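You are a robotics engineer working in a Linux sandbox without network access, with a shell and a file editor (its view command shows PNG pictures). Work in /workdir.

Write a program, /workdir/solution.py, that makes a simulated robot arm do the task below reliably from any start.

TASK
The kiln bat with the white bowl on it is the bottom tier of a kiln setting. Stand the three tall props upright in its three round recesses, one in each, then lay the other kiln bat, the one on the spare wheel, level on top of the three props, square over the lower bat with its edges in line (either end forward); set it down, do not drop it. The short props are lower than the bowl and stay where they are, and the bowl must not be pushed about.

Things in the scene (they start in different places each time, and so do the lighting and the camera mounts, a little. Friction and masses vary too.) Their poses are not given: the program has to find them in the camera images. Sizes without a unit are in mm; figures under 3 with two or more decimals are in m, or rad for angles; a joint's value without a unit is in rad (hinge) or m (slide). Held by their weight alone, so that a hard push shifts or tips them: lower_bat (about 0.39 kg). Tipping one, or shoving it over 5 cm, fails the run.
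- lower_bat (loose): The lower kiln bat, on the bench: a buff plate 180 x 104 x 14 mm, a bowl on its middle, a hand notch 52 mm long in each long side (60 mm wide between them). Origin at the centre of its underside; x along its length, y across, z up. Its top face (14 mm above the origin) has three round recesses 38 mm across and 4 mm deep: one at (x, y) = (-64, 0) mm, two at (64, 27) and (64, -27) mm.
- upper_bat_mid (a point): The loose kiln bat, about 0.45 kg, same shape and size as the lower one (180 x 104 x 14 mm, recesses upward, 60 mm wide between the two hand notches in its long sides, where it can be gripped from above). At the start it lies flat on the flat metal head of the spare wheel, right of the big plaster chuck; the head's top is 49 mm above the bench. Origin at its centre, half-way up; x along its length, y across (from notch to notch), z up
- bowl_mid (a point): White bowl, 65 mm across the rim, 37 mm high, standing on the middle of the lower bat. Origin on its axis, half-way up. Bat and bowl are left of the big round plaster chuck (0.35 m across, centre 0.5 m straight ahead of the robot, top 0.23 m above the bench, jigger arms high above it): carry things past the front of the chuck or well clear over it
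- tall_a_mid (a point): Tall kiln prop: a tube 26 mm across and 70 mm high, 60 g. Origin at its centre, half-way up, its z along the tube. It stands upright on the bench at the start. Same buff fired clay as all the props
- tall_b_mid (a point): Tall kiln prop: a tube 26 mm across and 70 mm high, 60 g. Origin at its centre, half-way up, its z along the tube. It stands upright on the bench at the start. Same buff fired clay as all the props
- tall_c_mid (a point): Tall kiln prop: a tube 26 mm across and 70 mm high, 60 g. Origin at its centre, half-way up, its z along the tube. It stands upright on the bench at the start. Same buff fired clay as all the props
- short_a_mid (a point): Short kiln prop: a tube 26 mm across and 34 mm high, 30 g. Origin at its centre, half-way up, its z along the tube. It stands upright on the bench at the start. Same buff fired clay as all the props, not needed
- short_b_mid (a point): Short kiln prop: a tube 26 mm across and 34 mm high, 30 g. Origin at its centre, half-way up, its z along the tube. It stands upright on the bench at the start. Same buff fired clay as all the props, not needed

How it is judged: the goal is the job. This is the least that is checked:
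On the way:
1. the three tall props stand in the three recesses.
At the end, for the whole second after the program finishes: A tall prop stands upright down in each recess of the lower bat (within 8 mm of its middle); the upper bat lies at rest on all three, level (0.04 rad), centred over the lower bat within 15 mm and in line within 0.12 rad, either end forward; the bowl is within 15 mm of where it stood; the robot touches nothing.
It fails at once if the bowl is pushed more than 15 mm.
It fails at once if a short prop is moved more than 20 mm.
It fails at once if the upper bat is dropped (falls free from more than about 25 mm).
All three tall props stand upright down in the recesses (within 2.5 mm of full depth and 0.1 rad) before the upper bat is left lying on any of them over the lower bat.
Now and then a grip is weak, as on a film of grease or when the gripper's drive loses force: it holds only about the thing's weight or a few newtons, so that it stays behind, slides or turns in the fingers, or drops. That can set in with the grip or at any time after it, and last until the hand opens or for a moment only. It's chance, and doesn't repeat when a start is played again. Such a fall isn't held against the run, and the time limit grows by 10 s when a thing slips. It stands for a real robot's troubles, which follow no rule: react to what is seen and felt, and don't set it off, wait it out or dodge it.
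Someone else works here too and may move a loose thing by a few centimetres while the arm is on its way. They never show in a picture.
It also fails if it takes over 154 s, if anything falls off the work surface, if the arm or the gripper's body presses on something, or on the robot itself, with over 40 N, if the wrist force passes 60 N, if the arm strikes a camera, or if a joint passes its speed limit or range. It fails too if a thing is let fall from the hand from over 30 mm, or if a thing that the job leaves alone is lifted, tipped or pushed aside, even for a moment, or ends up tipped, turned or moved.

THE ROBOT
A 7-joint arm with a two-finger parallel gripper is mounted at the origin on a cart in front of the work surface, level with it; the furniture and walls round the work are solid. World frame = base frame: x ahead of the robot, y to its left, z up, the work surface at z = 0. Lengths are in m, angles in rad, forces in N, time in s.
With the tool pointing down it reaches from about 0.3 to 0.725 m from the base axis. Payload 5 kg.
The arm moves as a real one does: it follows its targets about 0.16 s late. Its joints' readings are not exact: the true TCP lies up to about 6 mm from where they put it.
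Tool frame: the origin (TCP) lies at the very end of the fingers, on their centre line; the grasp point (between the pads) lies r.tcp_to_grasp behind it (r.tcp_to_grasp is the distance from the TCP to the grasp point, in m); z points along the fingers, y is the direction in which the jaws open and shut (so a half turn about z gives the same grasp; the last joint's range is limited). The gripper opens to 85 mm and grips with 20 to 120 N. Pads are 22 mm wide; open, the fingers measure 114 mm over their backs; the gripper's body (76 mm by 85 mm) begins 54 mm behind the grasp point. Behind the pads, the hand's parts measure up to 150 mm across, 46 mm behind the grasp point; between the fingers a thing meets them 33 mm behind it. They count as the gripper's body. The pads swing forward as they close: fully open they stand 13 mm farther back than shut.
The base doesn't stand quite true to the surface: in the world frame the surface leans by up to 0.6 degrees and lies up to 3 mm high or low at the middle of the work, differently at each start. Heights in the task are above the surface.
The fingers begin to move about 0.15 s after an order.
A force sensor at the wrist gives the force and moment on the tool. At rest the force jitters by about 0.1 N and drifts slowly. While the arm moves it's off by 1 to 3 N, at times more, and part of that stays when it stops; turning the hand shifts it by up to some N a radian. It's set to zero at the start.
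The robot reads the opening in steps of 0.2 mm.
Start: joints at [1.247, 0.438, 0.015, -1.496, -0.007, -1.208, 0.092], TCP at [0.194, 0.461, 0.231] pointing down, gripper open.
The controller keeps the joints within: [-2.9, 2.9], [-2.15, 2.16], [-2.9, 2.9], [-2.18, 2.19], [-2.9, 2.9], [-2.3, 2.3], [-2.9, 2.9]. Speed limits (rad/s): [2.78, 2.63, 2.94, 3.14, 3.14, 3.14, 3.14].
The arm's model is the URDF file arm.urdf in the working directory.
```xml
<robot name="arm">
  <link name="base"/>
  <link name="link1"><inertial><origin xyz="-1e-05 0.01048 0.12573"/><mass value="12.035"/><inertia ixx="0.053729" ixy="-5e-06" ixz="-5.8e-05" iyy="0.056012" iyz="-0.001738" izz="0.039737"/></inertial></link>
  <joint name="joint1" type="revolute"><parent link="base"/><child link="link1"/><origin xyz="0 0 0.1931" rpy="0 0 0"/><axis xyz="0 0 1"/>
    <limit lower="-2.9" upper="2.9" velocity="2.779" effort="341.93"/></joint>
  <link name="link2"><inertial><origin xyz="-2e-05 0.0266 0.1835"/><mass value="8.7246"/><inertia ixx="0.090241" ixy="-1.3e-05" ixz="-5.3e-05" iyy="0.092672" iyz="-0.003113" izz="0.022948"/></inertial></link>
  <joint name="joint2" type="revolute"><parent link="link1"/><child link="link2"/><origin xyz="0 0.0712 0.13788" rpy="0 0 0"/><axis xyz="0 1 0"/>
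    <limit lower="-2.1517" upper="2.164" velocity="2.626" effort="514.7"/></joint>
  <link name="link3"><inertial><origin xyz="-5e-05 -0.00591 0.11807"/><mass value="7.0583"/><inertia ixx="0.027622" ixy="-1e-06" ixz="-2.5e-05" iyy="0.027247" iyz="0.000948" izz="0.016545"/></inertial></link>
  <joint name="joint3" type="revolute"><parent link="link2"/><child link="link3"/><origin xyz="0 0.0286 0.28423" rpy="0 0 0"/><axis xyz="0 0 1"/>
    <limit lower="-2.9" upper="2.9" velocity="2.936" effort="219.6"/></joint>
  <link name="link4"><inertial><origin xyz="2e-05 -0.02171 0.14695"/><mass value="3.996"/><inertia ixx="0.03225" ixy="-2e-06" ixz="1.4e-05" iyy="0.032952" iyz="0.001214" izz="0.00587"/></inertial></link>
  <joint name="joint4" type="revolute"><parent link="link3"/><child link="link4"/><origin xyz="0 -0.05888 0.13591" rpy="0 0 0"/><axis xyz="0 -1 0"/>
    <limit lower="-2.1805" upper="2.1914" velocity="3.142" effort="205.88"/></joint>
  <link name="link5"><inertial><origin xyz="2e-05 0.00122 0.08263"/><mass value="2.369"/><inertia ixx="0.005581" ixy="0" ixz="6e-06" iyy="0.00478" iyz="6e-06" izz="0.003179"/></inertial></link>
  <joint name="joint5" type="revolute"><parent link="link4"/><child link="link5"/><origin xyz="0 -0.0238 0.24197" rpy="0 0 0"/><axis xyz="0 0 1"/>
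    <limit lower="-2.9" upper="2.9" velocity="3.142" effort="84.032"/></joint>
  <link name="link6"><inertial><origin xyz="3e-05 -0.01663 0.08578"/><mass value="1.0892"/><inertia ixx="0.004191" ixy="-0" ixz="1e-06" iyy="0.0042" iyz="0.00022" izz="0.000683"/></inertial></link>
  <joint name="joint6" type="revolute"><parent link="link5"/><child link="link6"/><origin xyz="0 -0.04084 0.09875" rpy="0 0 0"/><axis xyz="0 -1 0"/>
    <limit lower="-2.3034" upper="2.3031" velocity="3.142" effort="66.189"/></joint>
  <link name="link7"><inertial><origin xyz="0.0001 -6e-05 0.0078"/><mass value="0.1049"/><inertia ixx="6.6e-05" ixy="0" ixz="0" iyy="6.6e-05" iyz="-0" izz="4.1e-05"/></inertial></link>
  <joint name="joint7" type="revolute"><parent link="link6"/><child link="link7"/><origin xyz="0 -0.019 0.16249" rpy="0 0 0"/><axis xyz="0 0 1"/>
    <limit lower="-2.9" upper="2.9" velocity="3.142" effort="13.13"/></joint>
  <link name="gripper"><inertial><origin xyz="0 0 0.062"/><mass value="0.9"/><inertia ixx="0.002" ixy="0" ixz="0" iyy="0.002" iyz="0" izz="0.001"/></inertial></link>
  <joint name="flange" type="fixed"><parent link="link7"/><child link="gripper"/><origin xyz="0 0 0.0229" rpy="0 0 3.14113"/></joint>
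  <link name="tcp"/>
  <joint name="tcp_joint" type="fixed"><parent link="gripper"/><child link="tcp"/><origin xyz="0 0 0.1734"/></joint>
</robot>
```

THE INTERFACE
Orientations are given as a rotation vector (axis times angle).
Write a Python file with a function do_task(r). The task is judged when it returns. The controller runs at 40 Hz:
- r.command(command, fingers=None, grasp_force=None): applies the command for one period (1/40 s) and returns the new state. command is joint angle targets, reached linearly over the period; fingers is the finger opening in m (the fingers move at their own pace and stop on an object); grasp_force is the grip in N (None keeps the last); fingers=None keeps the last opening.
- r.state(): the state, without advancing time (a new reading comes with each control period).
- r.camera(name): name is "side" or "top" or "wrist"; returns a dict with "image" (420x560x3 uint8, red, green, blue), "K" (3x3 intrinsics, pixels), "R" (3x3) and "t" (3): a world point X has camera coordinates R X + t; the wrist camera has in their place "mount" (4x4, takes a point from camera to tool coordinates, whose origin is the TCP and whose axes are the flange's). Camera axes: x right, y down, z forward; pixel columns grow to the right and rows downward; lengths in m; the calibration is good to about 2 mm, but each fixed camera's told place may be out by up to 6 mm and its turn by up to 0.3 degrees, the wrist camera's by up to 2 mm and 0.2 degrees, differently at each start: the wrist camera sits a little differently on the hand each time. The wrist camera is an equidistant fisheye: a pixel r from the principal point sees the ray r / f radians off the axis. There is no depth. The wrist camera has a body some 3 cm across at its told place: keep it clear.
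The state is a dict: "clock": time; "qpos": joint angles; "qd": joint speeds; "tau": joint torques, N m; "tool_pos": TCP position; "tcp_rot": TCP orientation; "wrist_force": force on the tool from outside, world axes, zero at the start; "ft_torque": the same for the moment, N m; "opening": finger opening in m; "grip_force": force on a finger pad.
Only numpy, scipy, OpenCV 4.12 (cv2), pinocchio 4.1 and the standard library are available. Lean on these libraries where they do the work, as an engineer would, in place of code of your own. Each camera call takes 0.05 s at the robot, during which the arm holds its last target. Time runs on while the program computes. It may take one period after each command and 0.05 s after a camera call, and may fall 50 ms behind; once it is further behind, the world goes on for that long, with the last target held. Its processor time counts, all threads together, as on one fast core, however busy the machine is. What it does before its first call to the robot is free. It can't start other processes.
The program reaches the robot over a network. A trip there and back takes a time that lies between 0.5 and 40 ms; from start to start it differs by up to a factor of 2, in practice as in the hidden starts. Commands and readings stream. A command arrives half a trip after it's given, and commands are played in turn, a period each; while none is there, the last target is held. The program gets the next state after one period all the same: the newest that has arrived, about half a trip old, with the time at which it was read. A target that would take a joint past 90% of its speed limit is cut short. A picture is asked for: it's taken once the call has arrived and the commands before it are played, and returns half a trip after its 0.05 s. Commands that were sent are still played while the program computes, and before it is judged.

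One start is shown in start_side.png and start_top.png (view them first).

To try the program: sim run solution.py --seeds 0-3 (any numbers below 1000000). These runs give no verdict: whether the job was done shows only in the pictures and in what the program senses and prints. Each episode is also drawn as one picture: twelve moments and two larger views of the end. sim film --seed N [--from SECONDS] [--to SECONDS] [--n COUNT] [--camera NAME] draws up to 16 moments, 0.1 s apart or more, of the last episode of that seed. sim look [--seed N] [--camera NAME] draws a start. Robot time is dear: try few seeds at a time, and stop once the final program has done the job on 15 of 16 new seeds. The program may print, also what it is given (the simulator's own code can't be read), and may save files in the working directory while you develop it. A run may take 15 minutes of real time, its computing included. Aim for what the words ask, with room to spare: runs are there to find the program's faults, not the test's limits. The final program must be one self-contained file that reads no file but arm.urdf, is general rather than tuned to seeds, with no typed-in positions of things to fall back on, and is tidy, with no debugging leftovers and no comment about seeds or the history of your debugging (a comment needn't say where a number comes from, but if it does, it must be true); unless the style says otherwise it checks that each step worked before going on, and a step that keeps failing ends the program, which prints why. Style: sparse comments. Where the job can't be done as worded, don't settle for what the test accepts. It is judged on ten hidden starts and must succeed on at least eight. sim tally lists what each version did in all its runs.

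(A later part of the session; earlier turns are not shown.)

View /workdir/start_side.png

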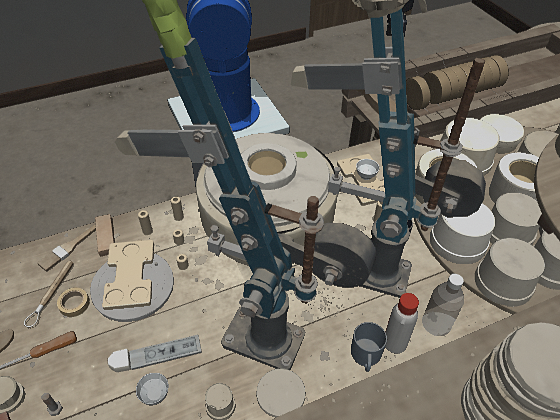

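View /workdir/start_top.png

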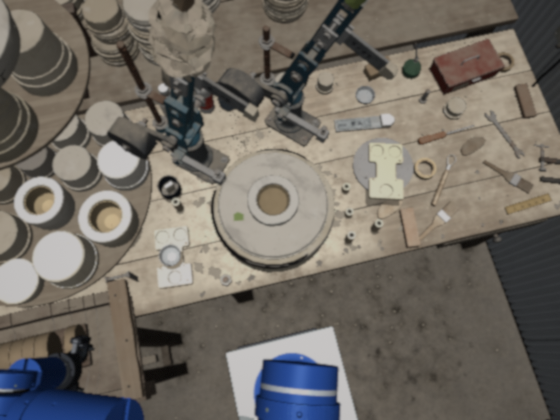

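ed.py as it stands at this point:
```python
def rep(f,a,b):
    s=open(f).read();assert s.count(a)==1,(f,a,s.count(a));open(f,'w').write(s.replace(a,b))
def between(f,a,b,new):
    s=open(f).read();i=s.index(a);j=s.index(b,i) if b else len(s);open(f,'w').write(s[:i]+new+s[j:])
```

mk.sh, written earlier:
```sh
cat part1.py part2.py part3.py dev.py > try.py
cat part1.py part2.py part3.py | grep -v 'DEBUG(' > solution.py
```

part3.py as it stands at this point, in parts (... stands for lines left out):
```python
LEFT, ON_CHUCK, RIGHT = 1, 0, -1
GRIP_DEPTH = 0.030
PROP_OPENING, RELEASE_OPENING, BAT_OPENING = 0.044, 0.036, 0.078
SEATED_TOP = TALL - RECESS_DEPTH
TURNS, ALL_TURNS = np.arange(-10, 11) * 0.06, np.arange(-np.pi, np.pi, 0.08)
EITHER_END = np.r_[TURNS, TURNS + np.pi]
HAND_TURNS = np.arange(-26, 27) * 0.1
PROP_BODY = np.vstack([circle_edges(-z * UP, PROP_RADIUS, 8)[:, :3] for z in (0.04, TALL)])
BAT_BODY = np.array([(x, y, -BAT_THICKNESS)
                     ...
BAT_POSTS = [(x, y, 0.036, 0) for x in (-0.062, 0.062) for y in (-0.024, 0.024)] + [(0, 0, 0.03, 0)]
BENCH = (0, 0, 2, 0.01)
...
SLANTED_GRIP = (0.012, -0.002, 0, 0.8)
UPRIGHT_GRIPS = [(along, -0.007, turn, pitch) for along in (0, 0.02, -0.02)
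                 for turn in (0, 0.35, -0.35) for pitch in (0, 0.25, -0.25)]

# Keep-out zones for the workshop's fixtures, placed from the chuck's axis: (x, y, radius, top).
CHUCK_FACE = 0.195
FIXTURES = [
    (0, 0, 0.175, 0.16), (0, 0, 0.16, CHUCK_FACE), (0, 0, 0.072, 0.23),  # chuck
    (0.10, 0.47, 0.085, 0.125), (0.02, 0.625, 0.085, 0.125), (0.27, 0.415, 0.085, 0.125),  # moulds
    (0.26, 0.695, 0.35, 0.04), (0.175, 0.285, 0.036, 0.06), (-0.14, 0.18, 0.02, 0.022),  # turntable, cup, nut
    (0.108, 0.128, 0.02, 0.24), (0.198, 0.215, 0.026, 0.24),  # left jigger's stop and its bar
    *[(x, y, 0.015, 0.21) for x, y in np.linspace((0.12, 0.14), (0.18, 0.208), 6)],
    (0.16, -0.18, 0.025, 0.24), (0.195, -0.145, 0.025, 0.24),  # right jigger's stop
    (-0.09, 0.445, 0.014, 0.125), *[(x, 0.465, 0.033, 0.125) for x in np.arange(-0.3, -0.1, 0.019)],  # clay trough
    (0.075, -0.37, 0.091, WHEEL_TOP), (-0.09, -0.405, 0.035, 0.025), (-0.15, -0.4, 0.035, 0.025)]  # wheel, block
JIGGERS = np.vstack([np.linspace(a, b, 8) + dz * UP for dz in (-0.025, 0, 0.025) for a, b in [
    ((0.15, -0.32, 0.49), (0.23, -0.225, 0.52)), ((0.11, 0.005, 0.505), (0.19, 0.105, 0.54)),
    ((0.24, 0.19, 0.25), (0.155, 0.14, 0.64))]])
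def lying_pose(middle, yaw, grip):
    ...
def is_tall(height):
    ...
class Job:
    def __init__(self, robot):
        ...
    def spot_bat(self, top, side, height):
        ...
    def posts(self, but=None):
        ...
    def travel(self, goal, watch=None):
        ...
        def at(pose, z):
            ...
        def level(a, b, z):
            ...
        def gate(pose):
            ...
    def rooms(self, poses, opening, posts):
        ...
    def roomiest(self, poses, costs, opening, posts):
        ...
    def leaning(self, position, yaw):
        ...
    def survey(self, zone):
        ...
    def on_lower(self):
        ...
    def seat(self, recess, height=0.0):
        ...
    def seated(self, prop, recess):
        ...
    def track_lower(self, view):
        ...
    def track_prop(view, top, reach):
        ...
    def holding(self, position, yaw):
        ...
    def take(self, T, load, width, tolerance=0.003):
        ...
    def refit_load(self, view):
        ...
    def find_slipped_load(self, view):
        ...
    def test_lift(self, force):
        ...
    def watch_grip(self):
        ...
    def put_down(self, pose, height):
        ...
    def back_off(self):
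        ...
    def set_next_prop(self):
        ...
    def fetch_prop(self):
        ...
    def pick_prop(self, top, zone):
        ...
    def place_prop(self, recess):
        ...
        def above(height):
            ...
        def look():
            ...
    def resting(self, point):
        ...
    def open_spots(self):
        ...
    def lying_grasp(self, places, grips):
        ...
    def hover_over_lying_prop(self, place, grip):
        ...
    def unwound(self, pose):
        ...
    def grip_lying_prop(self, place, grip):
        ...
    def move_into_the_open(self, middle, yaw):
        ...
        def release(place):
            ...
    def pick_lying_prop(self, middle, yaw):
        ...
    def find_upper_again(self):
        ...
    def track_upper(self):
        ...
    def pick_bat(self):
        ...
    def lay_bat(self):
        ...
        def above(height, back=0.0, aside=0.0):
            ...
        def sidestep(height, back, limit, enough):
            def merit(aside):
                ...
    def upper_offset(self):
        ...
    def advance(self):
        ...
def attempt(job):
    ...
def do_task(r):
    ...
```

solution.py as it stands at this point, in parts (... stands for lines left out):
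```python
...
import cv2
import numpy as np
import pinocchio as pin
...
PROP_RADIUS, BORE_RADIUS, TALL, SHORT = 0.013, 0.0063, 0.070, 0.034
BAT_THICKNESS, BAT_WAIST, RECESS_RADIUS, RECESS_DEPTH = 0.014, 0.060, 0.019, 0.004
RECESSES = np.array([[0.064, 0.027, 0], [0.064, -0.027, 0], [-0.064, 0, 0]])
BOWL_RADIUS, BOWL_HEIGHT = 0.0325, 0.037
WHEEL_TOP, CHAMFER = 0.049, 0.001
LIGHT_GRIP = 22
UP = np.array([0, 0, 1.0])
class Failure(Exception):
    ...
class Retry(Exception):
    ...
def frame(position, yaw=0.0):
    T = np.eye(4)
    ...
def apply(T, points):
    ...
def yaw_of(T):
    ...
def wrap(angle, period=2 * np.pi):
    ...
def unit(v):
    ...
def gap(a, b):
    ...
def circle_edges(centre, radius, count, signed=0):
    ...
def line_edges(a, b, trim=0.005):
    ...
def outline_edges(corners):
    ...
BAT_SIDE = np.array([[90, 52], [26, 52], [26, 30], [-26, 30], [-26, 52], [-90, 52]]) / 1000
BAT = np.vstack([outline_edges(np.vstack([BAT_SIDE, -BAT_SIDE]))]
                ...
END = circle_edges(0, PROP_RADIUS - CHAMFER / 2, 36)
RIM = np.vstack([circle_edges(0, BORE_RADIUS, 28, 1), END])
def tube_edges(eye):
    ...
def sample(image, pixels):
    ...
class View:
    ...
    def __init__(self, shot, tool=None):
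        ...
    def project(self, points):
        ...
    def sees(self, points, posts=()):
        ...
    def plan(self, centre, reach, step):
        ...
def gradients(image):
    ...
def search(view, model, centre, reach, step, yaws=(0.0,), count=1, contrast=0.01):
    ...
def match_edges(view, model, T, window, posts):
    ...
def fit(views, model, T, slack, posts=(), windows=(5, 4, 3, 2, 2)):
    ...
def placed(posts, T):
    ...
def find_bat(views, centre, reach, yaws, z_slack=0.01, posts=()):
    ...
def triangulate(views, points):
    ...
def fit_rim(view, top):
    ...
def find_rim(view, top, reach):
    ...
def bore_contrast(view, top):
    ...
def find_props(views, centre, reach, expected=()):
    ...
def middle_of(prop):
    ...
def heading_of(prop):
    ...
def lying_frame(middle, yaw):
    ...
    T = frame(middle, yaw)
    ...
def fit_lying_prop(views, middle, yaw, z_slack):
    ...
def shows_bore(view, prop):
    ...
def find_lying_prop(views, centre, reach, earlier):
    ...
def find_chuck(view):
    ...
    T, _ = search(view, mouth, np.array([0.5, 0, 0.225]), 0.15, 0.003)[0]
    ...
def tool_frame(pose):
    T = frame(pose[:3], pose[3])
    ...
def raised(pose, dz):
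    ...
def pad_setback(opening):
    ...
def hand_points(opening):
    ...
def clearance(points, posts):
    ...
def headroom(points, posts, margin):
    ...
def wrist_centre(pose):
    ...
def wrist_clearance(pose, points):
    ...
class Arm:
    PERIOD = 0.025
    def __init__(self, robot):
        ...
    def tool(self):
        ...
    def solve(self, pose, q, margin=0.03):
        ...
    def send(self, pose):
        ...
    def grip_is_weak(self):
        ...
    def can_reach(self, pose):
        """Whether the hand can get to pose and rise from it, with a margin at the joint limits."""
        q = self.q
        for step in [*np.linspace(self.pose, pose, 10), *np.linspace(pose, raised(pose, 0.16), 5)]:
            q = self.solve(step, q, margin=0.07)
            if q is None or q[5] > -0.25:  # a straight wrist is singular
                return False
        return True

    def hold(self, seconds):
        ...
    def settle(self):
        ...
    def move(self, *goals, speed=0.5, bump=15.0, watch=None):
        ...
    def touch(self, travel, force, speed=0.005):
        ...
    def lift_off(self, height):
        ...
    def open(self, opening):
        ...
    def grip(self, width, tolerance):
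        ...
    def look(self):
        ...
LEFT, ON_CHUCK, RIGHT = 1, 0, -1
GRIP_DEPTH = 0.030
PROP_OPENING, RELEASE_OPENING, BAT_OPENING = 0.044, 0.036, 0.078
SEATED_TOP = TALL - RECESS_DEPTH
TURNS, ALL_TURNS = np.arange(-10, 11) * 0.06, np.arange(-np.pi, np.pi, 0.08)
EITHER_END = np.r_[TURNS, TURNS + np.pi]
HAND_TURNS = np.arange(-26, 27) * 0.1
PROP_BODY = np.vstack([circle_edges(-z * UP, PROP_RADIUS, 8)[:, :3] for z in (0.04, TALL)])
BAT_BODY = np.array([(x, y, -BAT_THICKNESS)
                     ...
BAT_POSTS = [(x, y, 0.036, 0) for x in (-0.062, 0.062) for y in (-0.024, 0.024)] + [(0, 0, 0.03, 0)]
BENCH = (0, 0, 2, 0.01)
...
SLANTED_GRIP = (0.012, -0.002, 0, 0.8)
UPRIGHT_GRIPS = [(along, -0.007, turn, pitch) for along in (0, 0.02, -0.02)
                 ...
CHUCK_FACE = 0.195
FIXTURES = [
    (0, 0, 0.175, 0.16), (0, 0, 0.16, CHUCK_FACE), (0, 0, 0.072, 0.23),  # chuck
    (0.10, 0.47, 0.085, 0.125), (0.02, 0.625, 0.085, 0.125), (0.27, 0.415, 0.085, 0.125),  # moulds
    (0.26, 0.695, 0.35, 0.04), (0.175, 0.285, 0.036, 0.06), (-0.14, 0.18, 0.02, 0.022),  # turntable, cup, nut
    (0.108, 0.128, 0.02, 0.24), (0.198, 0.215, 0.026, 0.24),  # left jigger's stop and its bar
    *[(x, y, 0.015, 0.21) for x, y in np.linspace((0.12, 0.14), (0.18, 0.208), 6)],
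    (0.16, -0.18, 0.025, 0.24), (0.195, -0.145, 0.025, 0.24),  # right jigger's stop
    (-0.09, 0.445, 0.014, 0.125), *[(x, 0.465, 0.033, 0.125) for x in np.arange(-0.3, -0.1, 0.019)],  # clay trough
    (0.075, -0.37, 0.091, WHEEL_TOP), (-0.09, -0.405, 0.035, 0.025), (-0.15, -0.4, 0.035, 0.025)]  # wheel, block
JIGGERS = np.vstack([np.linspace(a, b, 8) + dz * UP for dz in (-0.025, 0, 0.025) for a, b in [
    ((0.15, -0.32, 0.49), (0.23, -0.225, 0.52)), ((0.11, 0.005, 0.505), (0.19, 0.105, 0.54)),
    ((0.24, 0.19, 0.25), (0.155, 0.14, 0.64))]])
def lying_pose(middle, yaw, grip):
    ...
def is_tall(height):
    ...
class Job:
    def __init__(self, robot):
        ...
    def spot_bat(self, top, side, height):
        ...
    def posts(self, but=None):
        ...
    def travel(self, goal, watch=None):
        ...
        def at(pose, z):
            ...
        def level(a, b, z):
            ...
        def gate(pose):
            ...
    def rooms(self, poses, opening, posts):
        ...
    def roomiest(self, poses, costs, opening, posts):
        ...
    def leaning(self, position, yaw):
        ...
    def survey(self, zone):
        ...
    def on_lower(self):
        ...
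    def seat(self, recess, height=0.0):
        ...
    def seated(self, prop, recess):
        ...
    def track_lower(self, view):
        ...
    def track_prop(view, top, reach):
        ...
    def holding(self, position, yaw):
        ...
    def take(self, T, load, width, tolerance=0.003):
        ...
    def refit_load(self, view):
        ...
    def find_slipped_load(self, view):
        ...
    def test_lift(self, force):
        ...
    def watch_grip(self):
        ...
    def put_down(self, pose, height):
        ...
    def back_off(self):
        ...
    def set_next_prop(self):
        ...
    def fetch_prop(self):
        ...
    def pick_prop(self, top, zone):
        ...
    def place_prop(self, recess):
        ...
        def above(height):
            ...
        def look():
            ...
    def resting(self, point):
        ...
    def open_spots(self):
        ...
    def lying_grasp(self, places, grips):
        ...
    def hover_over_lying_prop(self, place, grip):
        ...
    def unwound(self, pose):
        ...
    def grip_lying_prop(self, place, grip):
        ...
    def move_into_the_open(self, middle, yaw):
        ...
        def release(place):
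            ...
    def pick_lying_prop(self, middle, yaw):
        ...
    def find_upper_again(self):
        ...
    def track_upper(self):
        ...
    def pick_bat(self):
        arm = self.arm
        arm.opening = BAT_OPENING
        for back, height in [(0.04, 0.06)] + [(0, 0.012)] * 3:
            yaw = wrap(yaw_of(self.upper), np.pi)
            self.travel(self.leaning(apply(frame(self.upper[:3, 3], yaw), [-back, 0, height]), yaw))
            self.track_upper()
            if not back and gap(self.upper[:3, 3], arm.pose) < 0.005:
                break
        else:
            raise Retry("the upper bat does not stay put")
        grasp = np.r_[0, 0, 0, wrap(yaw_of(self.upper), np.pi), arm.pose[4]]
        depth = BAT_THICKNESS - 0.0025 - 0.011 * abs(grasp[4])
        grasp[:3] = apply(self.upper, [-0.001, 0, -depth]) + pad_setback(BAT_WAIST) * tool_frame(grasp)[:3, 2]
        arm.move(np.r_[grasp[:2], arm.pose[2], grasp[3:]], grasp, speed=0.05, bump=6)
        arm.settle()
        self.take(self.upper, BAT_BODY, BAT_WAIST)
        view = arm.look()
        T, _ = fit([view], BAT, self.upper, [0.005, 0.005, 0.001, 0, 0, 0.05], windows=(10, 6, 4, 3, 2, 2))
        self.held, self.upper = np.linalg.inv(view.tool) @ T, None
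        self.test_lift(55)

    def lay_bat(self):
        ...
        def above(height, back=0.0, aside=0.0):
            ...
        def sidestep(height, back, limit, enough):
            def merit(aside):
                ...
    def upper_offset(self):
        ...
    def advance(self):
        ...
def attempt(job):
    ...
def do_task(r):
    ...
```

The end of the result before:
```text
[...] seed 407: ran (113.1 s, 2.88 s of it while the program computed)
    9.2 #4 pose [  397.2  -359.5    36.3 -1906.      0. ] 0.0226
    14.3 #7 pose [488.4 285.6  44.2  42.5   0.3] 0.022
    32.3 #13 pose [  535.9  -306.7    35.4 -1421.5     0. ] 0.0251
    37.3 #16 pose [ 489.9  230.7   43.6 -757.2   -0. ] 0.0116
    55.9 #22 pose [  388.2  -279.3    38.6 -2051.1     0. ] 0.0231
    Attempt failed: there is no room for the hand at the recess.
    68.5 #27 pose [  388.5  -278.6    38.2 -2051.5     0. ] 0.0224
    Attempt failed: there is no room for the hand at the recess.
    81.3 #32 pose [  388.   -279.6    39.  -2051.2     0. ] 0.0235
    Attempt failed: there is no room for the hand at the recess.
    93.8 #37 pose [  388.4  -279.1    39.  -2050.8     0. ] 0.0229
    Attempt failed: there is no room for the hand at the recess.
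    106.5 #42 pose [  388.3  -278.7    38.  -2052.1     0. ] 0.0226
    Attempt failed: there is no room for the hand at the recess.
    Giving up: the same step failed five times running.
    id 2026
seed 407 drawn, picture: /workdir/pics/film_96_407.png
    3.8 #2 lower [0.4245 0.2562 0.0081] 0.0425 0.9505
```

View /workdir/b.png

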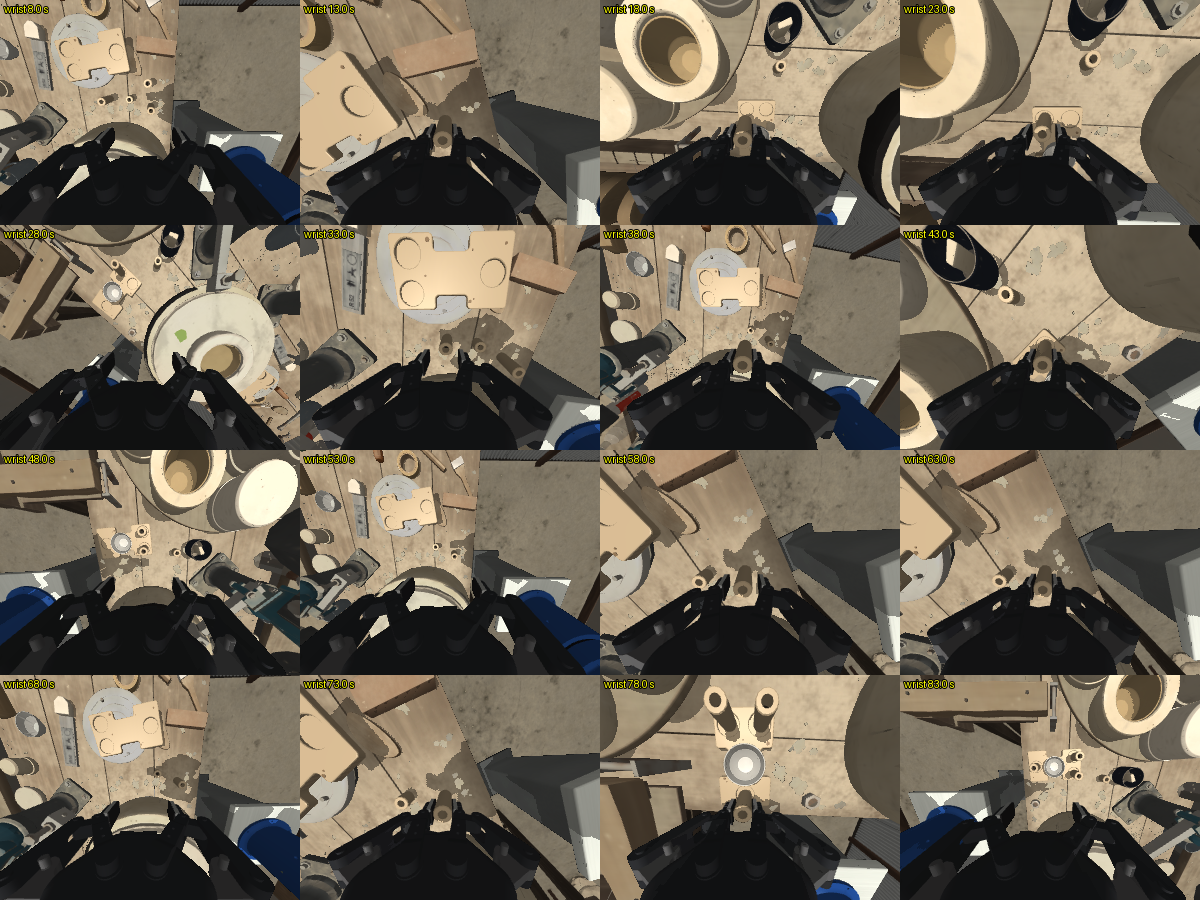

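```bash
cd /workdir; python3 - <<'E'
from ed import *
rep('part3.py','BAT_THICKNESS - 0.0025 -','BAT_THICKNESS - 0.0035 -')
between('part2.py','''        """Whether the hand can get''','            q = self.solve(step','''        """Whether the hand can swing round the base to pose and rise from it, clear of the joint limits."""
        swing = np.linspace(self.pose, pose, 10)
        radii = np.linalg.norm(swing[:, :2], axis=1)
        swing[:, :2] *= (np.linspace(radii[0], radii[-1], 10) / radii)[:, None]
        q = self.q
        for step in [*swing, *np.linspace(pose, raised(pose, 0.16), 5)]:
''')
E
sh mk.sh; cat > mc.py <<'E'
import collections,sys
exec(open('solution.py').read())
rng=np.random.default_rng(int(sys.argv[1]));U=rng.uniform
M=pin.buildModelFromUrdf('arm.urdf');D=M.createData()
class R:
    def __init__(s):s.q=np.array([1.247,.438,.015,-1.496,-.007,-1.208,.092]);s.o=.085
    def state(s):
        pin.framesForwardKinematics(M,D,s.q);T=D.oMf[M.getFrameId('tcp')]
        return dict(qpos=s.q,tool_pos=T.translation.copy(),tcp_rot=pin.log3(T.rotation),wrist_force=np.zeros(3),opening=s.o,qd=np.zeros(7))
    def command(s,q,**k):s.q=q;return s.state()
bad=collections.Counter();low=collections.defaultdict(list)
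for n in range(40):
    j=Job.__new__(Job);r=R();a=j.arm=Arm(r);j.chuck=np.array([.497+U(-.01,.01),-.063+U(-.009,.009),.225])
    j.fixtures=(np.array(FIXTURES)+[*j.chuck[:2],0,0]).tolist();j.jiggers=JIGGERS+[*j.chuck[:2],0]
    j.lower=frame([U(.415,.465),U(.245,.29),U(.005,.017)],U(-.6,.6));j.upper=frame([U(.535,.565),U(-.44,-.41),.06],U(-.55,.2))
    P=[np.r_[np.array(p)+U(-.009,.009,2),h] for p,h in zip([(.606,.206),(.381,-.277),(.393,-.361),(.462,-.302),(.542,-.302)],rng.permutation([.066]*3+[.03]*2))]
    t=[p for p in P if p[2]>.05][rng.integers(3)]
    for _ in range(50):
        an=U(0,7);c=t+np.r_[np.cos(an),np.sin(an),0]*U(.015,.035)
        if clearance(c[None]-UP,j.fixtures)>.025 and gap(c,j.chuck)>.225 and all(gap(c,p)>.055 for p in P if p is not t):t[:]=c;break
    j.props={LEFT:P[:1],RIGHT:P[1:],ON_CHUCK:[]}
    send=a.send;tag=['']
    def s2(p):
        send(p);b=hand_points(r.o)
        if a.held_width:b=np.vstack([b,apply(j.held,j.load)])
        m[0]=min(m[0],clearance(apply(tool_frame(p),b),posts[0]),wrist_clearance(p,j.jiggers))
    a.send=s2;m=[1];posts=[0]
    def go(name,g):
        tag[0]=name;m[0]=1;posts[0]=j.posts();j.travel(g);low[name].append(m[0])
    try:
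        for k,rec in enumerate(RECESSES):
            a.opening=r.o=.085;go('survey',[.4,.207,.21,1.57,0]);go('survey',[.5,.207,.21,1.57,0])
            top=[p for p in P if p[2]>.05][k];zone=LEFT if top[1]>0 else RIGHT
            if zone==RIGHT:go('survey',[.4,-.283,.21,-1.57,0]);go('survey',[.5,-.283,.21,-1.57,0])
            out=np.arctan2(*(top-j.chuck)[1::-1]) if zone==RIGHT else 0.
            o=np.array([(0,0,up,turn,pitch) for up in (0,.012) for turn in HAND_TURNS for pitch in (0,.15,-.15,-.3)])
            g=j.roomiest(np.r_[top-GRIP_DEPTH*UP,out,0]+o,np.abs(o)@[0,0,.4,.003,.03],PROP_OPENING,j.posts(but=top))
            if g is None:raise Retry('no grasp %s'%top.round(3))
            low['grasp'].append(j.rooms([g],PROP_OPENING,j.posts(but=top))[0])
            a.opening=r.o=.044;go('hover',np.r_[top+.02*UP,g[3:]]);a.move(g);j.props[zone]=[p for p in j.props[zone] if p is not top]
            j.held=np.linalg.inv(a.tool())@frame(top,g[3]);j.load=PROP_BODY;a.held_width=r.o=a.opening=.026;a.move(raised(g,.012))
            p=j.roomiest([j.holding(j.seat(rec),y) for y in yaw_of(j.lower)+HAND_TURNS],.003*np.abs(HAND_TURNS),RELEASE_OPENING,j.posts())
            if p is None:raise Retry('no place %d %s %.2f %.2f'%(k,j.lower[:2,3].round(3),yaw_of(j.lower),g[4]))
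            low['place'].append(j.rooms([p],RELEASE_OPENING,j.posts())[0])
            go('carry',raised(p,.08));a.move(p);a.held_width=None;j.props[LEFT].append(j.seat(rec));a.move(raised(p,.05))
        go('survey',[.5,.207,.21,1.57,0]);y=yaw_of(j.upper);a.opening=r.o=.078
        go('bat',j.leaning(apply(j.upper,[-.04,0,.06]),y));go('bat',j.leaning(apply(j.upper,[0,0,.012]),y));a.move(raised(a.pose,-.026))
        j.held=np.linalg.inv(a.tool())@j.upper;j.upper=None;j.load=BAT_BODY;a.held_width=a.opening=r.o=.06;a.move(raised(a.pose,.012))
        tr=j.travel
        def t2(g,w=None):
            j.travel=tr;go('batcarry',g);raise StopIteration
        j.travel=t2
        try:j.lay_bat()
        except StopIteration:pass
    except Retry as e:bad[tag[0]+' '+str(e)]+=1
print(dict(bad));print({k:(np.sort(v)[:4]*1e3).round(1).tolist() for k,v in low.items()})
E
for i in 1 2 3 4; do OMP_NUM_THREADS=1 python3 mc.py $i & done; wait
```

```text
{'hover no place 0 [0.458 0.284] 0.35 0.00': 1, 'hover no place 0 [0.463 0.279] 0.56 0.00': 1}
{'survey': [2.0, 8.4, 9.9, 10.2], 'grasp': [3.8, 6.0, 6.6, 7.2], 'hover': [6.0, 6.6, 7.6, 8.1], 'place': [-0.4, 0.3, 0.7, 1.7], 'carry': [6.0, 6.6, 7.2, 7.6], 'bat': [12.6, 12.9, 12.9, 13.1], 'batcarry': [9.1, 9.1, 9.1, 9.1]}
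{'hover no place 0 [0.453 0.27 ] 0.32 0.00': 1}
{'survey': [7.2, 9.7, 11.2, 11.5], 'grasp': [4.2, 4.6, 6.0, 6.2], 'hover': [4.2, 6.0, 7.1, 7.3], 'place': [-2.0, 0.6, 1.7, 2.5], 'carry': [-0.6, 1.5, 4.1, 5.6], 'bat': [12.8, 13.1, 13.3, 13.3], 'batcarry': [9.1, 9.1, 9.1, 9.1]}
{'hover no place 0 [0.449 0.271] 0.54 0.00': 1}
{'survey': [8.2, 9.1, 11.3, 11.6], 'grasp': [6.9, 6.9, 7.1, 8.1], 'hover': [7.1, 8.1, 9.1, 9.5], 'place': [0.2, 0.4, 3.3, 3.5], 'carry': [2.1, 4.1, 4.1, 6.4], 'bat': [12.6, 12.7, 12.8, 12.8], 'batcarry': [9.1, 9.1, 9.1, 9.1]}
{}
{'survey': [7.8, 8.7, 10.5, 11.2], 'grasp': [1.9, 7.3, 7.9, 7.9], 'hover': [7.3, 7.9, 8.8, 8.9], 'place': [0.2, 0.2, 2.2, 5.9], 'carry': [-6.0, 7.3, 7.8, 8.4], 'bat': [12.6, 12.7, 12.8, 12.9], 'batcarry': [8.3, 9.1, 9.1, 9.1]}
```

```bash
cd /workdir; cat > t11.py <<'E'
import pickle,glob
exec(open('solution.py').read())
def V(c,s):
    T=np.eye(4);T[:3,:3]=pin.exp3(s['tcp_rot']);T[:3,3]=s['tool_pos'];return View(c,T)
for f in sorted(glob.glob('d/r_*'))[:8]:
    sh=pickle.load(open(f,'rb'))[1];v=[V(*sh[k][1:]) for k in(1,2)];c=find_chuck(View(sh[0][1]))
    b=max(((fit(v,circle_edges(0,r,100),frame([x,y,z]),[.01]*3+[0]*3,windows=(8,5,3,2,2)),r) for r in np.arange(.066,.082,.002) for z in(.1,.115) for x in(.597,.604) for y in(.402,.41)),key=lambda a:a[0][1])
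    print(b[0][0][:3,3].round(4),round(b[0][1],2),round(b[1],3),(b[0][0][:2,3]-c[:2]).round(3))
I=[]
for u in v:
    im=u.image[...,::-1].copy()
    for p in u.project(apply(b[0][0],circle_edges(0,b[1],60)[:,:3])):cv2.circle(im,tuple(np.rint(p).astype(int)),1,(0,0,255),-1)
    I.append(im)
cv2.imwrite('a.png',cv2.resize(np.hstack(I),None,fx=1.5,fy=1.5))
E
python3 t11.py
```

View /workdir/a.png

```text
[0.5971 0.4024 0.11  ] 0.84 0.076 [0.1  0.47]
[0.5961 0.4025 0.1073] 0.95 0.076 [0.104 0.458]
[0.5969 0.4021 0.1084] 0.92 0.076 [0.102 0.464]
[0.5965 0.403  0.1153] 0.81 0.076 [0.107 0.464]
[0.5952 0.4027 0.1094] 0.82 0.076 [0.103 0.471]
[0.5959 0.4049 0.1076] 0.85 0.076 [0.096 0.47 ]
[0.5973 0.4032 0.1111] 0.88 0.076 [0.1   0.469]
[0.5984 0.4031 0.1112] 0.84 0.076 [0.096 0.47 ]
```

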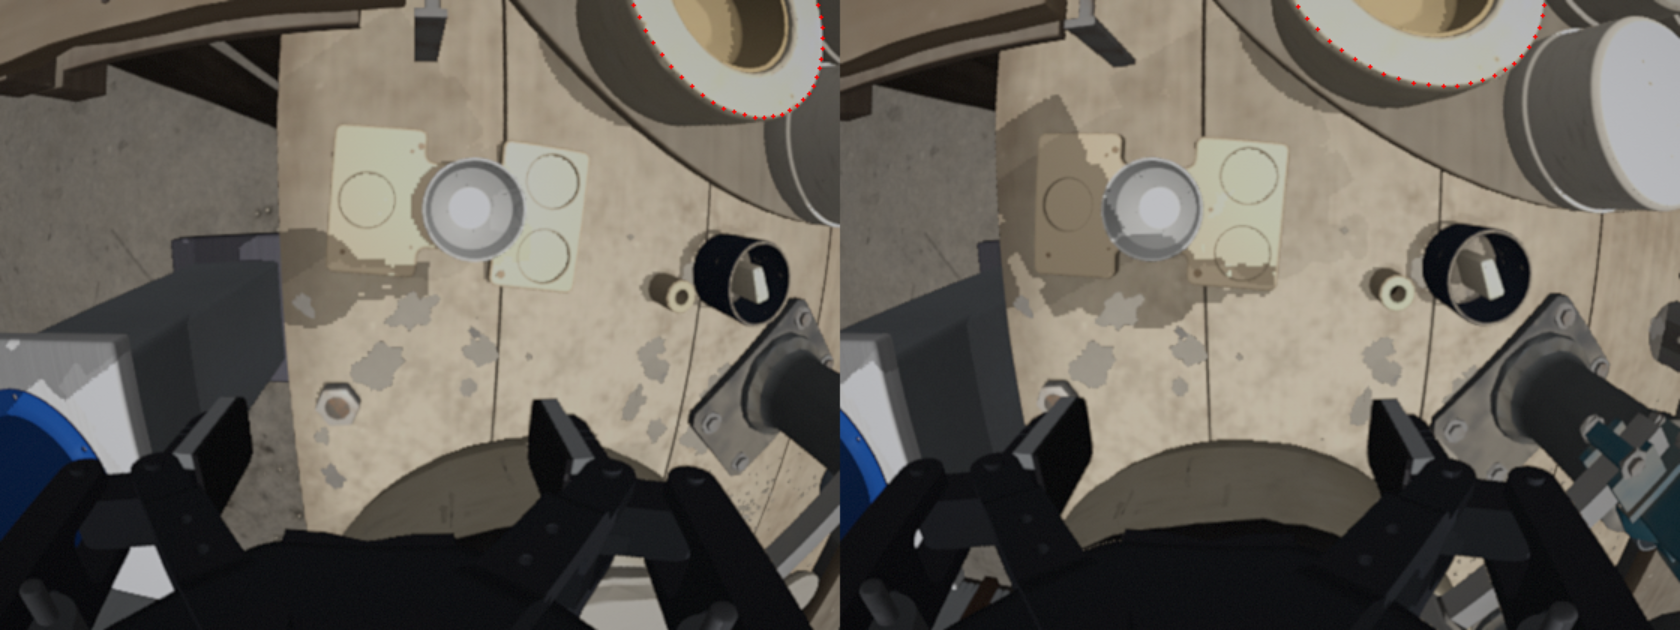

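```bash
cd /workdir; python3 - <<'E'
from ed import *
rep('part3.py','(0.10, 0.47, 0.085, 0.125)','(0.10, 0.466, 0.078, 0.112)')
rep('mc.py','''        m[0]=min(m[0],''','''        if tag[0]==cur[0]!='':
            c=[clearance(apply(tool_frame(p),b),[f]) for f in posts[0]] if clearance(apply(tool_frame(p),b),posts[0])<.003 else [1]
            if min(c)<min(.003,m[0]):last[0]=(tag[0],p.round(3),np.round(posts[0][np.argmin(c)],3),round(min(c),4))
        m[0]=min(m[0],''')
rep('mc.py','a.send=s2;','a.send=s2;last=[0];cur=[""];')
rep('mc.py','j.travel(g);low','cur[0]=name;last[0]=0;j.travel(g);cur[0]="";last[0] and print(last[0],np.round(g,3));low')
E
sh mk.sh; for i in 1 2 3 4; do OMP_NUM_THREADS=1 python3 mc.py $i & done; wait
```

```text
{}
{'survey': [4.0, 4.6, 6.3, 10.9], 'grasp': [3.8, 6.0, 6.6, 7.2], 'hover': [6.0, 6.6, 7.6, 8.1], 'place': [4.4, 5.9, 5.9, 7.0], 'carry': [6.0, 6.6, 6.7, 7.2], 'bat': [12.6, 12.9, 12.9, 13.1], 'batcarry': [9.1, 9.1, 9.1, 9.1]}
('carry', array([ 0.466, -0.322,  0.048, -1.007,  0.   ]), array([ 0.494, -0.365,  0.036,  0.06 ]), np.float64(0.0021)) [ 0.488  0.24   0.131 -1.135  0.   ]
{}
{'survey': [6.7, 11.8, 13.3, 13.4], 'grasp': [6.9, 6.9, 7.1, 8.1], 'hover': [7.1, 8.1, 9.1, 9.5], 'place': [3.5, 3.9, 5.9, 5.9], 'carry': [2.1, 4.1, 4.1, 6.4], 'bat': [12.6, 12.7, 12.8, 12.8], 'batcarry': [9.1, 9.1, 9.1, 9.1]}
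('carry', array([0.615, 0.206, 0.048, 0.2  , 0.   ]), array([0.662, 0.214, 0.036, 0.06 ]), np.float64(-0.0006)) [ 0.532  0.282  0.125  0.431 -0.   ]
('carry', array([0.615, 0.203, 0.048, 0.1  , 0.   ]), array([0.664, 0.214, 0.036, 0.06 ]), np.float64(0.0015)) [ 0.492  0.326  0.13   0.522 -0.   ]
{}
{'survey': [7.2, 11.3, 13.3, 14.2], 'grasp': [4.2, 4.6, 6.0, 6.2], 'hover': [4.2, 6.0, 7.1, 7.3], 'place': [2.7, 5.3, 5.9, 5.9], 'carry': [-0.6, 1.5, 4.1, 5.6], 'bat': [12.8, 13.1, 13.3, 13.3], 'batcarry': [9.1, 9.1, 9.1, 9.1]}
('carry', array([ 0.486, -0.334,  0.048, -1.446,  0.   ]), array([ 0.49 , -0.377,  0.036,  0.06 ]), np.float64(-0.006)) [ 0.396  0.29   0.122 -0.346 -0.   ]
{}
{'survey': [11.1, 11.7, 12.1, 12.3], 'grasp': [1.9, 7.3, 7.9, 7.9], 'hover': [7.3, 7.9, 8.8, 8.9], 'place': [5.9, 7.0, 7.3, 9.3], 'carry': [-6.0, 7.3, 7.8, 8.4], 'bat': [12.6, 12.7, 12.8, 12.9], 'batcarry': [8.3, 9.1, 9.1, 9.1]}
```

```bash
cd /workdir; md5sum solution.py; sim run solution.py --seeds 500-507 | grep -v 'drawn\|printed' | sed 's/peaks (forces.*limit)//' | tee f5.txt
```

```text
53e66e7f42f2e8fb718ce7b9fb1171b5  solution.py
seed 500: ran (86.15 s, 2.8 s of it while the program computed)
  : {'wrist_N': 18.86, 'joint_speed': 0.7}; upsets: ['tall_a was moved 22 mm at 26.8 s']
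    The tier is set: the upper bat is 0.4 mm and 0.002 rad from square.
seed 501: ran (101.55 s, 3.94 s of it while the program computed)
  : {'wrist_N': 16.49, 'joint_speed': 0.68}
    Attempt failed: the load slipped out of the fingers.
    The tier is set: the upper bat is 0.2 mm and 0.002 rad from square.
seed 502: ran (86.47 s, 2.79 s of it while the program computed)
  : {'wrist_N': 21.97, 'joint_speed': 0.69}; upsets: ['tall_a was moved 20 mm at 23.6 s']
    The tier is set: the upper bat is 0.9 mm and 0.003 rad from square.
seed 503: ran (124.28 s, 3.31 s of it while the program computed)
  : {'wrist_N': 20.93, 'joint_speed': 0.68}
    Attempt failed: the grip is weak.
    Attempt failed: the grip is weak.
    Attempt failed: the grip is weak.
    The tier is set: the upper bat is 0.8 mm and 0.002 rad from square.
seed 504: ran (84.85 s, 2.75 s of it while the program computed)
  : {'wrist_N': 23.48, 'joint_speed': 0.7}
    The tier is set: the upper bat is 1.1 mm and 0.001 rad from square.
seed 505: ran (84.43 s, 2.83 s of it while the program computed)
  : {'wrist_N': 16.38, 'joint_speed': 0.67}
    The tier is set: the upper bat is 0.6 mm and 0.000 rad from square.
seed 506: ran (93.1 s, 2.95 s of it while the program computed)
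  : {'wrist_N': 21.82, 'joint_speed': 0.69}; upsets: ['tall_a was moved 34 mm at 8.4 s']
    The tier is set: the upper bat is 0.5 mm and 0.001 rad from square.
seed 507: ran (87.21 s, 2.83 s of it while the program computed)
  : {'wrist_N': 21.19, 'joint_speed': 0.68}
    The tier is set: the upper bat is 0.4 mm and 0.000 rad from square.
8 run
```

```bash
cd /workdir; sim run solution.py --seeds 508-515 | grep -v 'drawn\|printed' | sed 's/peaks (forces.*limit)//' | tee f6.txt; python3 - <<'E'
import glob,cv2,numpy as np
I=[cv2.resize(cv2.imread(glob.glob('pics/film_*_%d.png'%s)[0])[675:1025,60:540],(420,306)) for s in range(500,516)]
cv2.imwrite('a.png',np.vstack([np.hstack(I[k:k+4]) for k in range(0,16,4)]))
E
sim tally solution.py | tail -12
```

View /workdir/a.png

```text
seed 508: ran (95.72 s, 2.97 s of it while the program computed)
  : {'wrist_N': 20.38, 'joint_speed': 0.68}; upsets: ['tall_a was moved 34 mm at 9.8 s']
    The tier is set: the upper bat is 0.9 mm and 0.001 rad from square.
seed 509: ran (86.24 s, 2.81 s of it while the program computed)
  : {'wrist_N': 21.7, 'joint_speed': 0.71}
    The tier is set: the upper bat is 0.5 mm and 0.003 rad from square.
seed 510: ran (87.63 s, 2.8 s of it while the program computed)
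  : {'wrist_N': 22.91, 'joint_speed': 0.68}
    The tier is set: the upper bat is 1.0 mm and 0.002 rad from square.
seed 511: ran (93.65 s, 2.96 s of it while the program computed)
  : {'wrist_N': 18.64, 'joint_speed': 0.67}
    The tier is set: the upper bat is 0.5 mm and 0.002 rad from square.
seed 512: ran (100.75 s, 2.95 s of it while the program computed)
  : {'wrist_N': 19.13, 'joint_speed': 0.71}
    Attempt failed: the grip is weak.
    The tier is set: the upper bat is 1.1 mm and 0.004 rad from square.
seed 513: ran (91.98 s, 2.86 s of it while the program computed)
  : {'wrist_N': 23.42, 'joint_speed': 0.69}; upsets: ['tall_a was moved 31 mm at 7.2 s']
    The tier is set: the upper bat is 0.4 mm and 0.001 rad from square.
seed 514: ran (92.55 s, 2.83 s of it while the program computed)
  : {'wrist_N': 19.11, 'joint_speed': 0.7}
    The tier is set: the upper bat is 0.8 mm and 0.000 rad from square.
seed 515: ran (93.58 s, 2.92 s of it while the program computed)
  : {'wrist_N': 14.76, 'joint_speed': 0.67}
    The tier is set: the upper bat is 0.4 mm and 0.001 rad from square.
8 run
version 12, try2.py: 4 runs, on seeds 8-11; peak wrist force 30 N, highest fall 6 mm, largest shift of a thing to be left alone 11 mm
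version 13, try3.py: 2 runs, on seeds 16-17; peak wrist force 27 N, highest fall 7 mm, largest shift of a thing to be left alone 0 mm
version 14, try2.py: 1 runs, on seeds 9; peak wrist force 22 N, highest fall 0 mm, largest shift of a thing to be left alone 0 mm
version 15, solution.py: 8 runs, on seeds 100-107; peak wrist force 28 N, highest fall 0 mm, largest shift of a thing to be left alone 0 mm
version 16, solution.py: 8 runs, on seeds 200-207; peak wrist force 51 N, highest fall 0 mm, largest shift of a thing to be left alone 0 mm
version 17, try2.py: 2 runs, on seeds 205,207; peak wrist force 22 N, highest fall 0 mm, largest shift of a thing to be left alone 0 mm
version 18, try2.py: 3 runs, on seeds 202,205,207; peak wrist force 37 N, highest fall 0 mm, largest shift of a thing to be left alone 0 mm
version 19, solution.py: 8 runs, on seeds 300-307; peak wrist force 36 N, highest fall 0 mm, largest shift of a thing to be left alone 0 mm
version 20, try2.py: 2 runs, on seeds 305,307; peak wrist force 46 N, highest fall 0 mm, largest shift of a thing to be left alone 0 mm
version 21, solution.py: 8 runs, on seeds 400-407; peak wrist force 23 N, highest fall 0 mm, largest shift of a thing to be left alone 0 mm
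version 22, try.py: 1 runs, on seeds 407; peak wrist force 17 N, highest fall 0 mm, largest shift of a thing to be left alone 0 mm
version 23, solution.py as it stands: 16 runs, on seeds 500-515; peak wrist force 24 N, highest fall 0 mm, largest shift of a thing to be left alone 0 mm
```

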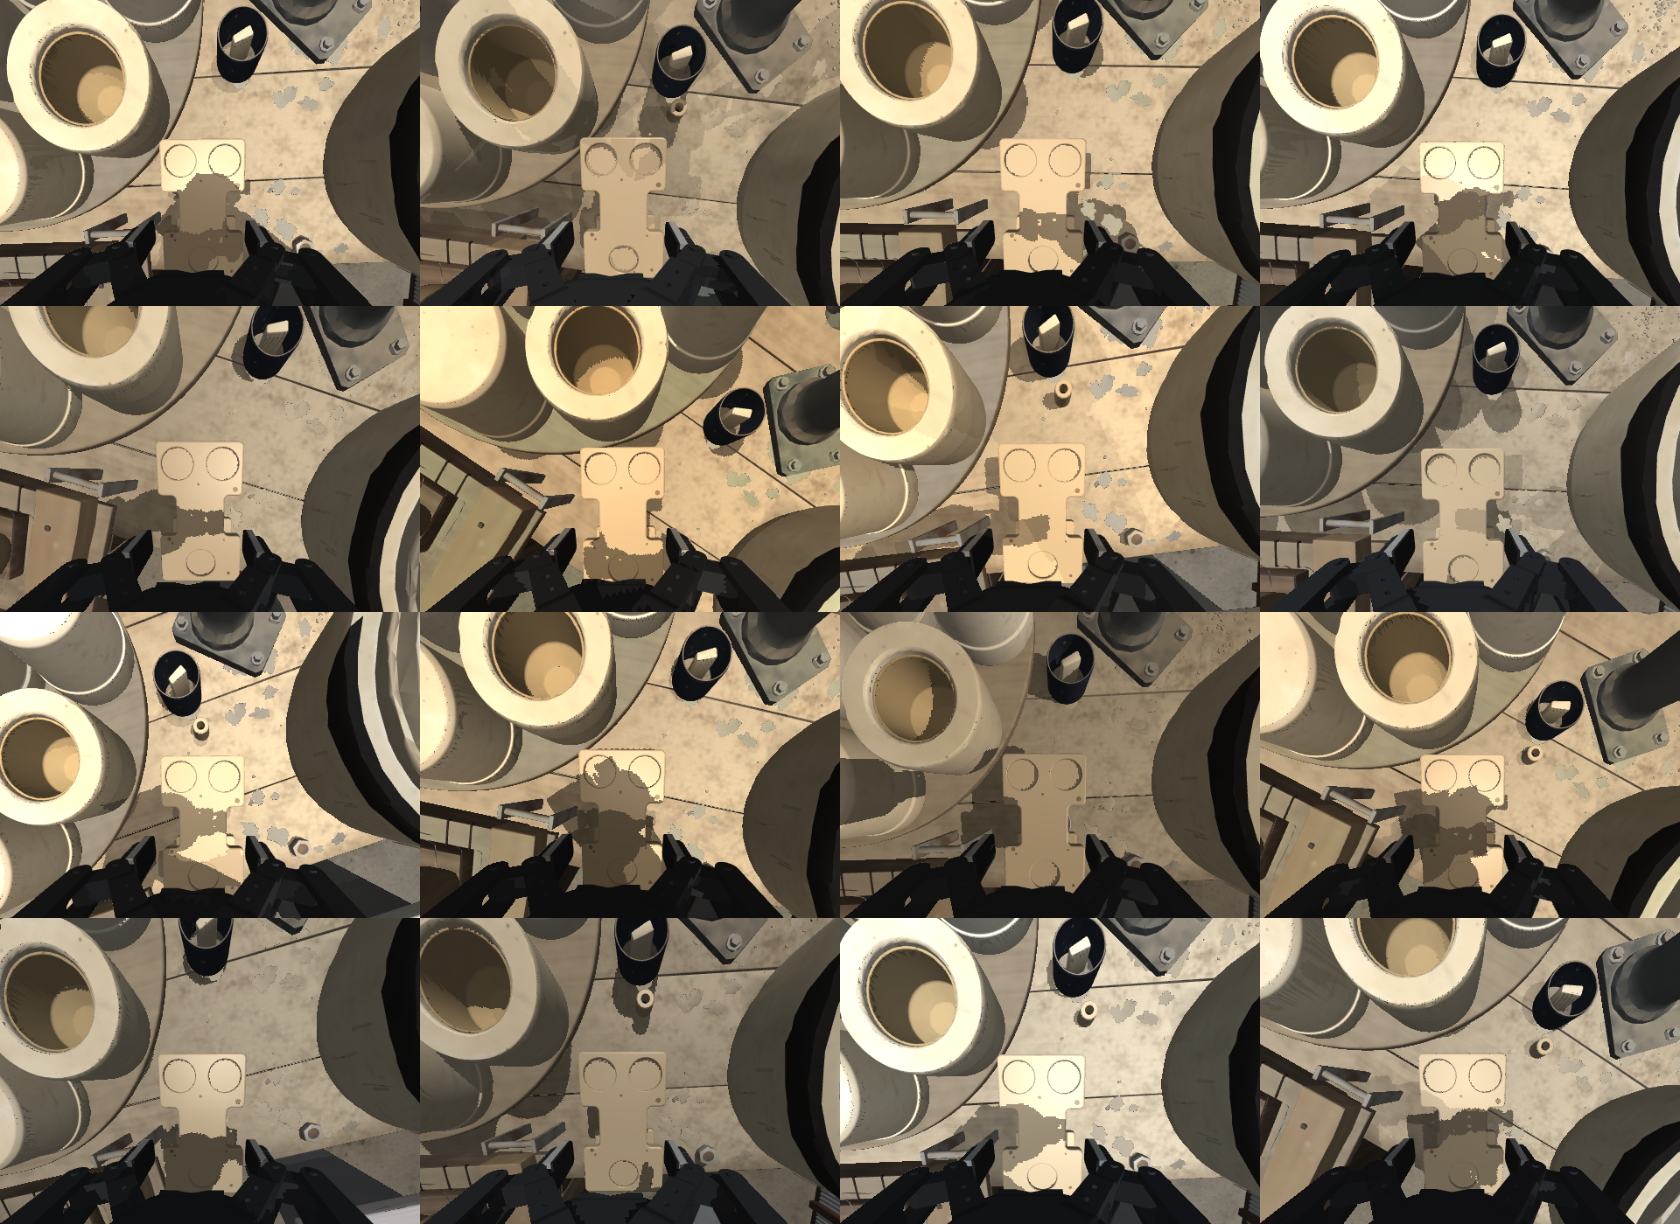

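```bash
cd /workdir; sim tally | head -14 | cut -c1-190; grep -nE 'DEBUG|pickle|seed|^import|^from|[^._]open\(' solution.py; wc -l solution.py; md5sum solution.py; mkdir -p dev; mv d dev/; for f in *.py *.sh *.txt ?.png a?.png c?.png; do [ "$f" != solution.py ] && mv "$f" dev/; done; ls
```

```text
versions 1-11: 49 runs
version 12, try2.py: 4 runs, on seeds 8-11; peak wrist force 30 N, highest fall 6 mm, largest shift of a thing to be left alone 11 mm
version 13, try3.py: 2 runs, on seeds 16-17; peak wrist force 27 N, highest fall 7 mm, largest shift of a thing to be left alone 0 mm
version 14, try2.py: 1 runs, on seeds 9; peak wrist force 22 N, highest fall 0 mm, largest shift of a thing to be left alone 0 mm
version 15, solution.py: 8 runs, on seeds 100-107; peak wrist force 28 N, highest fall 0 mm, largest shift of a thing to be left alone 0 mm
version 16, solution.py: 8 runs, on seeds 200-207; peak wrist force 51 N, highest fall 0 mm, largest shift of a thing to be left alone 0 mm
version 17, try2.py: 2 runs, on seeds 205,207; peak wrist force 22 N, highest fall 0 mm, largest shift of a thing to be left alone 0 mm
version 18, try2.py: 3 runs, on seeds 202,205,207; peak wrist force 37 N, highest fall 0 mm, largest shift of a thing to be left alone 0 mm
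version 19, solution.py: 8 runs, on seeds 300-307; peak wrist force 36 N, highest fall 0 mm, largest shift of a thing to be left alone 0 mm
version 20, try2.py: 2 runs, on seeds 305,307; peak wrist force 46 N, highest fall 0 mm, largest shift of a thing to be left alone 0 mm
version 21, solution.py: 8 runs, on seeds 400-407; peak wrist force 23 N, highest fall 0 mm, largest shift of a thing to be left alone 0 mm
version 22, try.py: 1 runs, on seeds 407; peak wrist force 17 N, highest fall 0 mm, largest shift of a thing to be left alone 0 mm
version 23, solution.py as it stands: 16 runs, on seeds 500-515; peak wrist force 24 N, highest fall 0 mm, largest shift of a thing to be left alone 0 mm
2:import cv2
3:import numpy as np
4:import pinocchio as pin
507:    def open(self, opening):
1108 solution.py
53e66e7f42f2e8fb718ce7b9fb1171b5  solution.py
__pycache__
arm.urdf
dev
pics
solution.py
start_side.png
start_top.png
```

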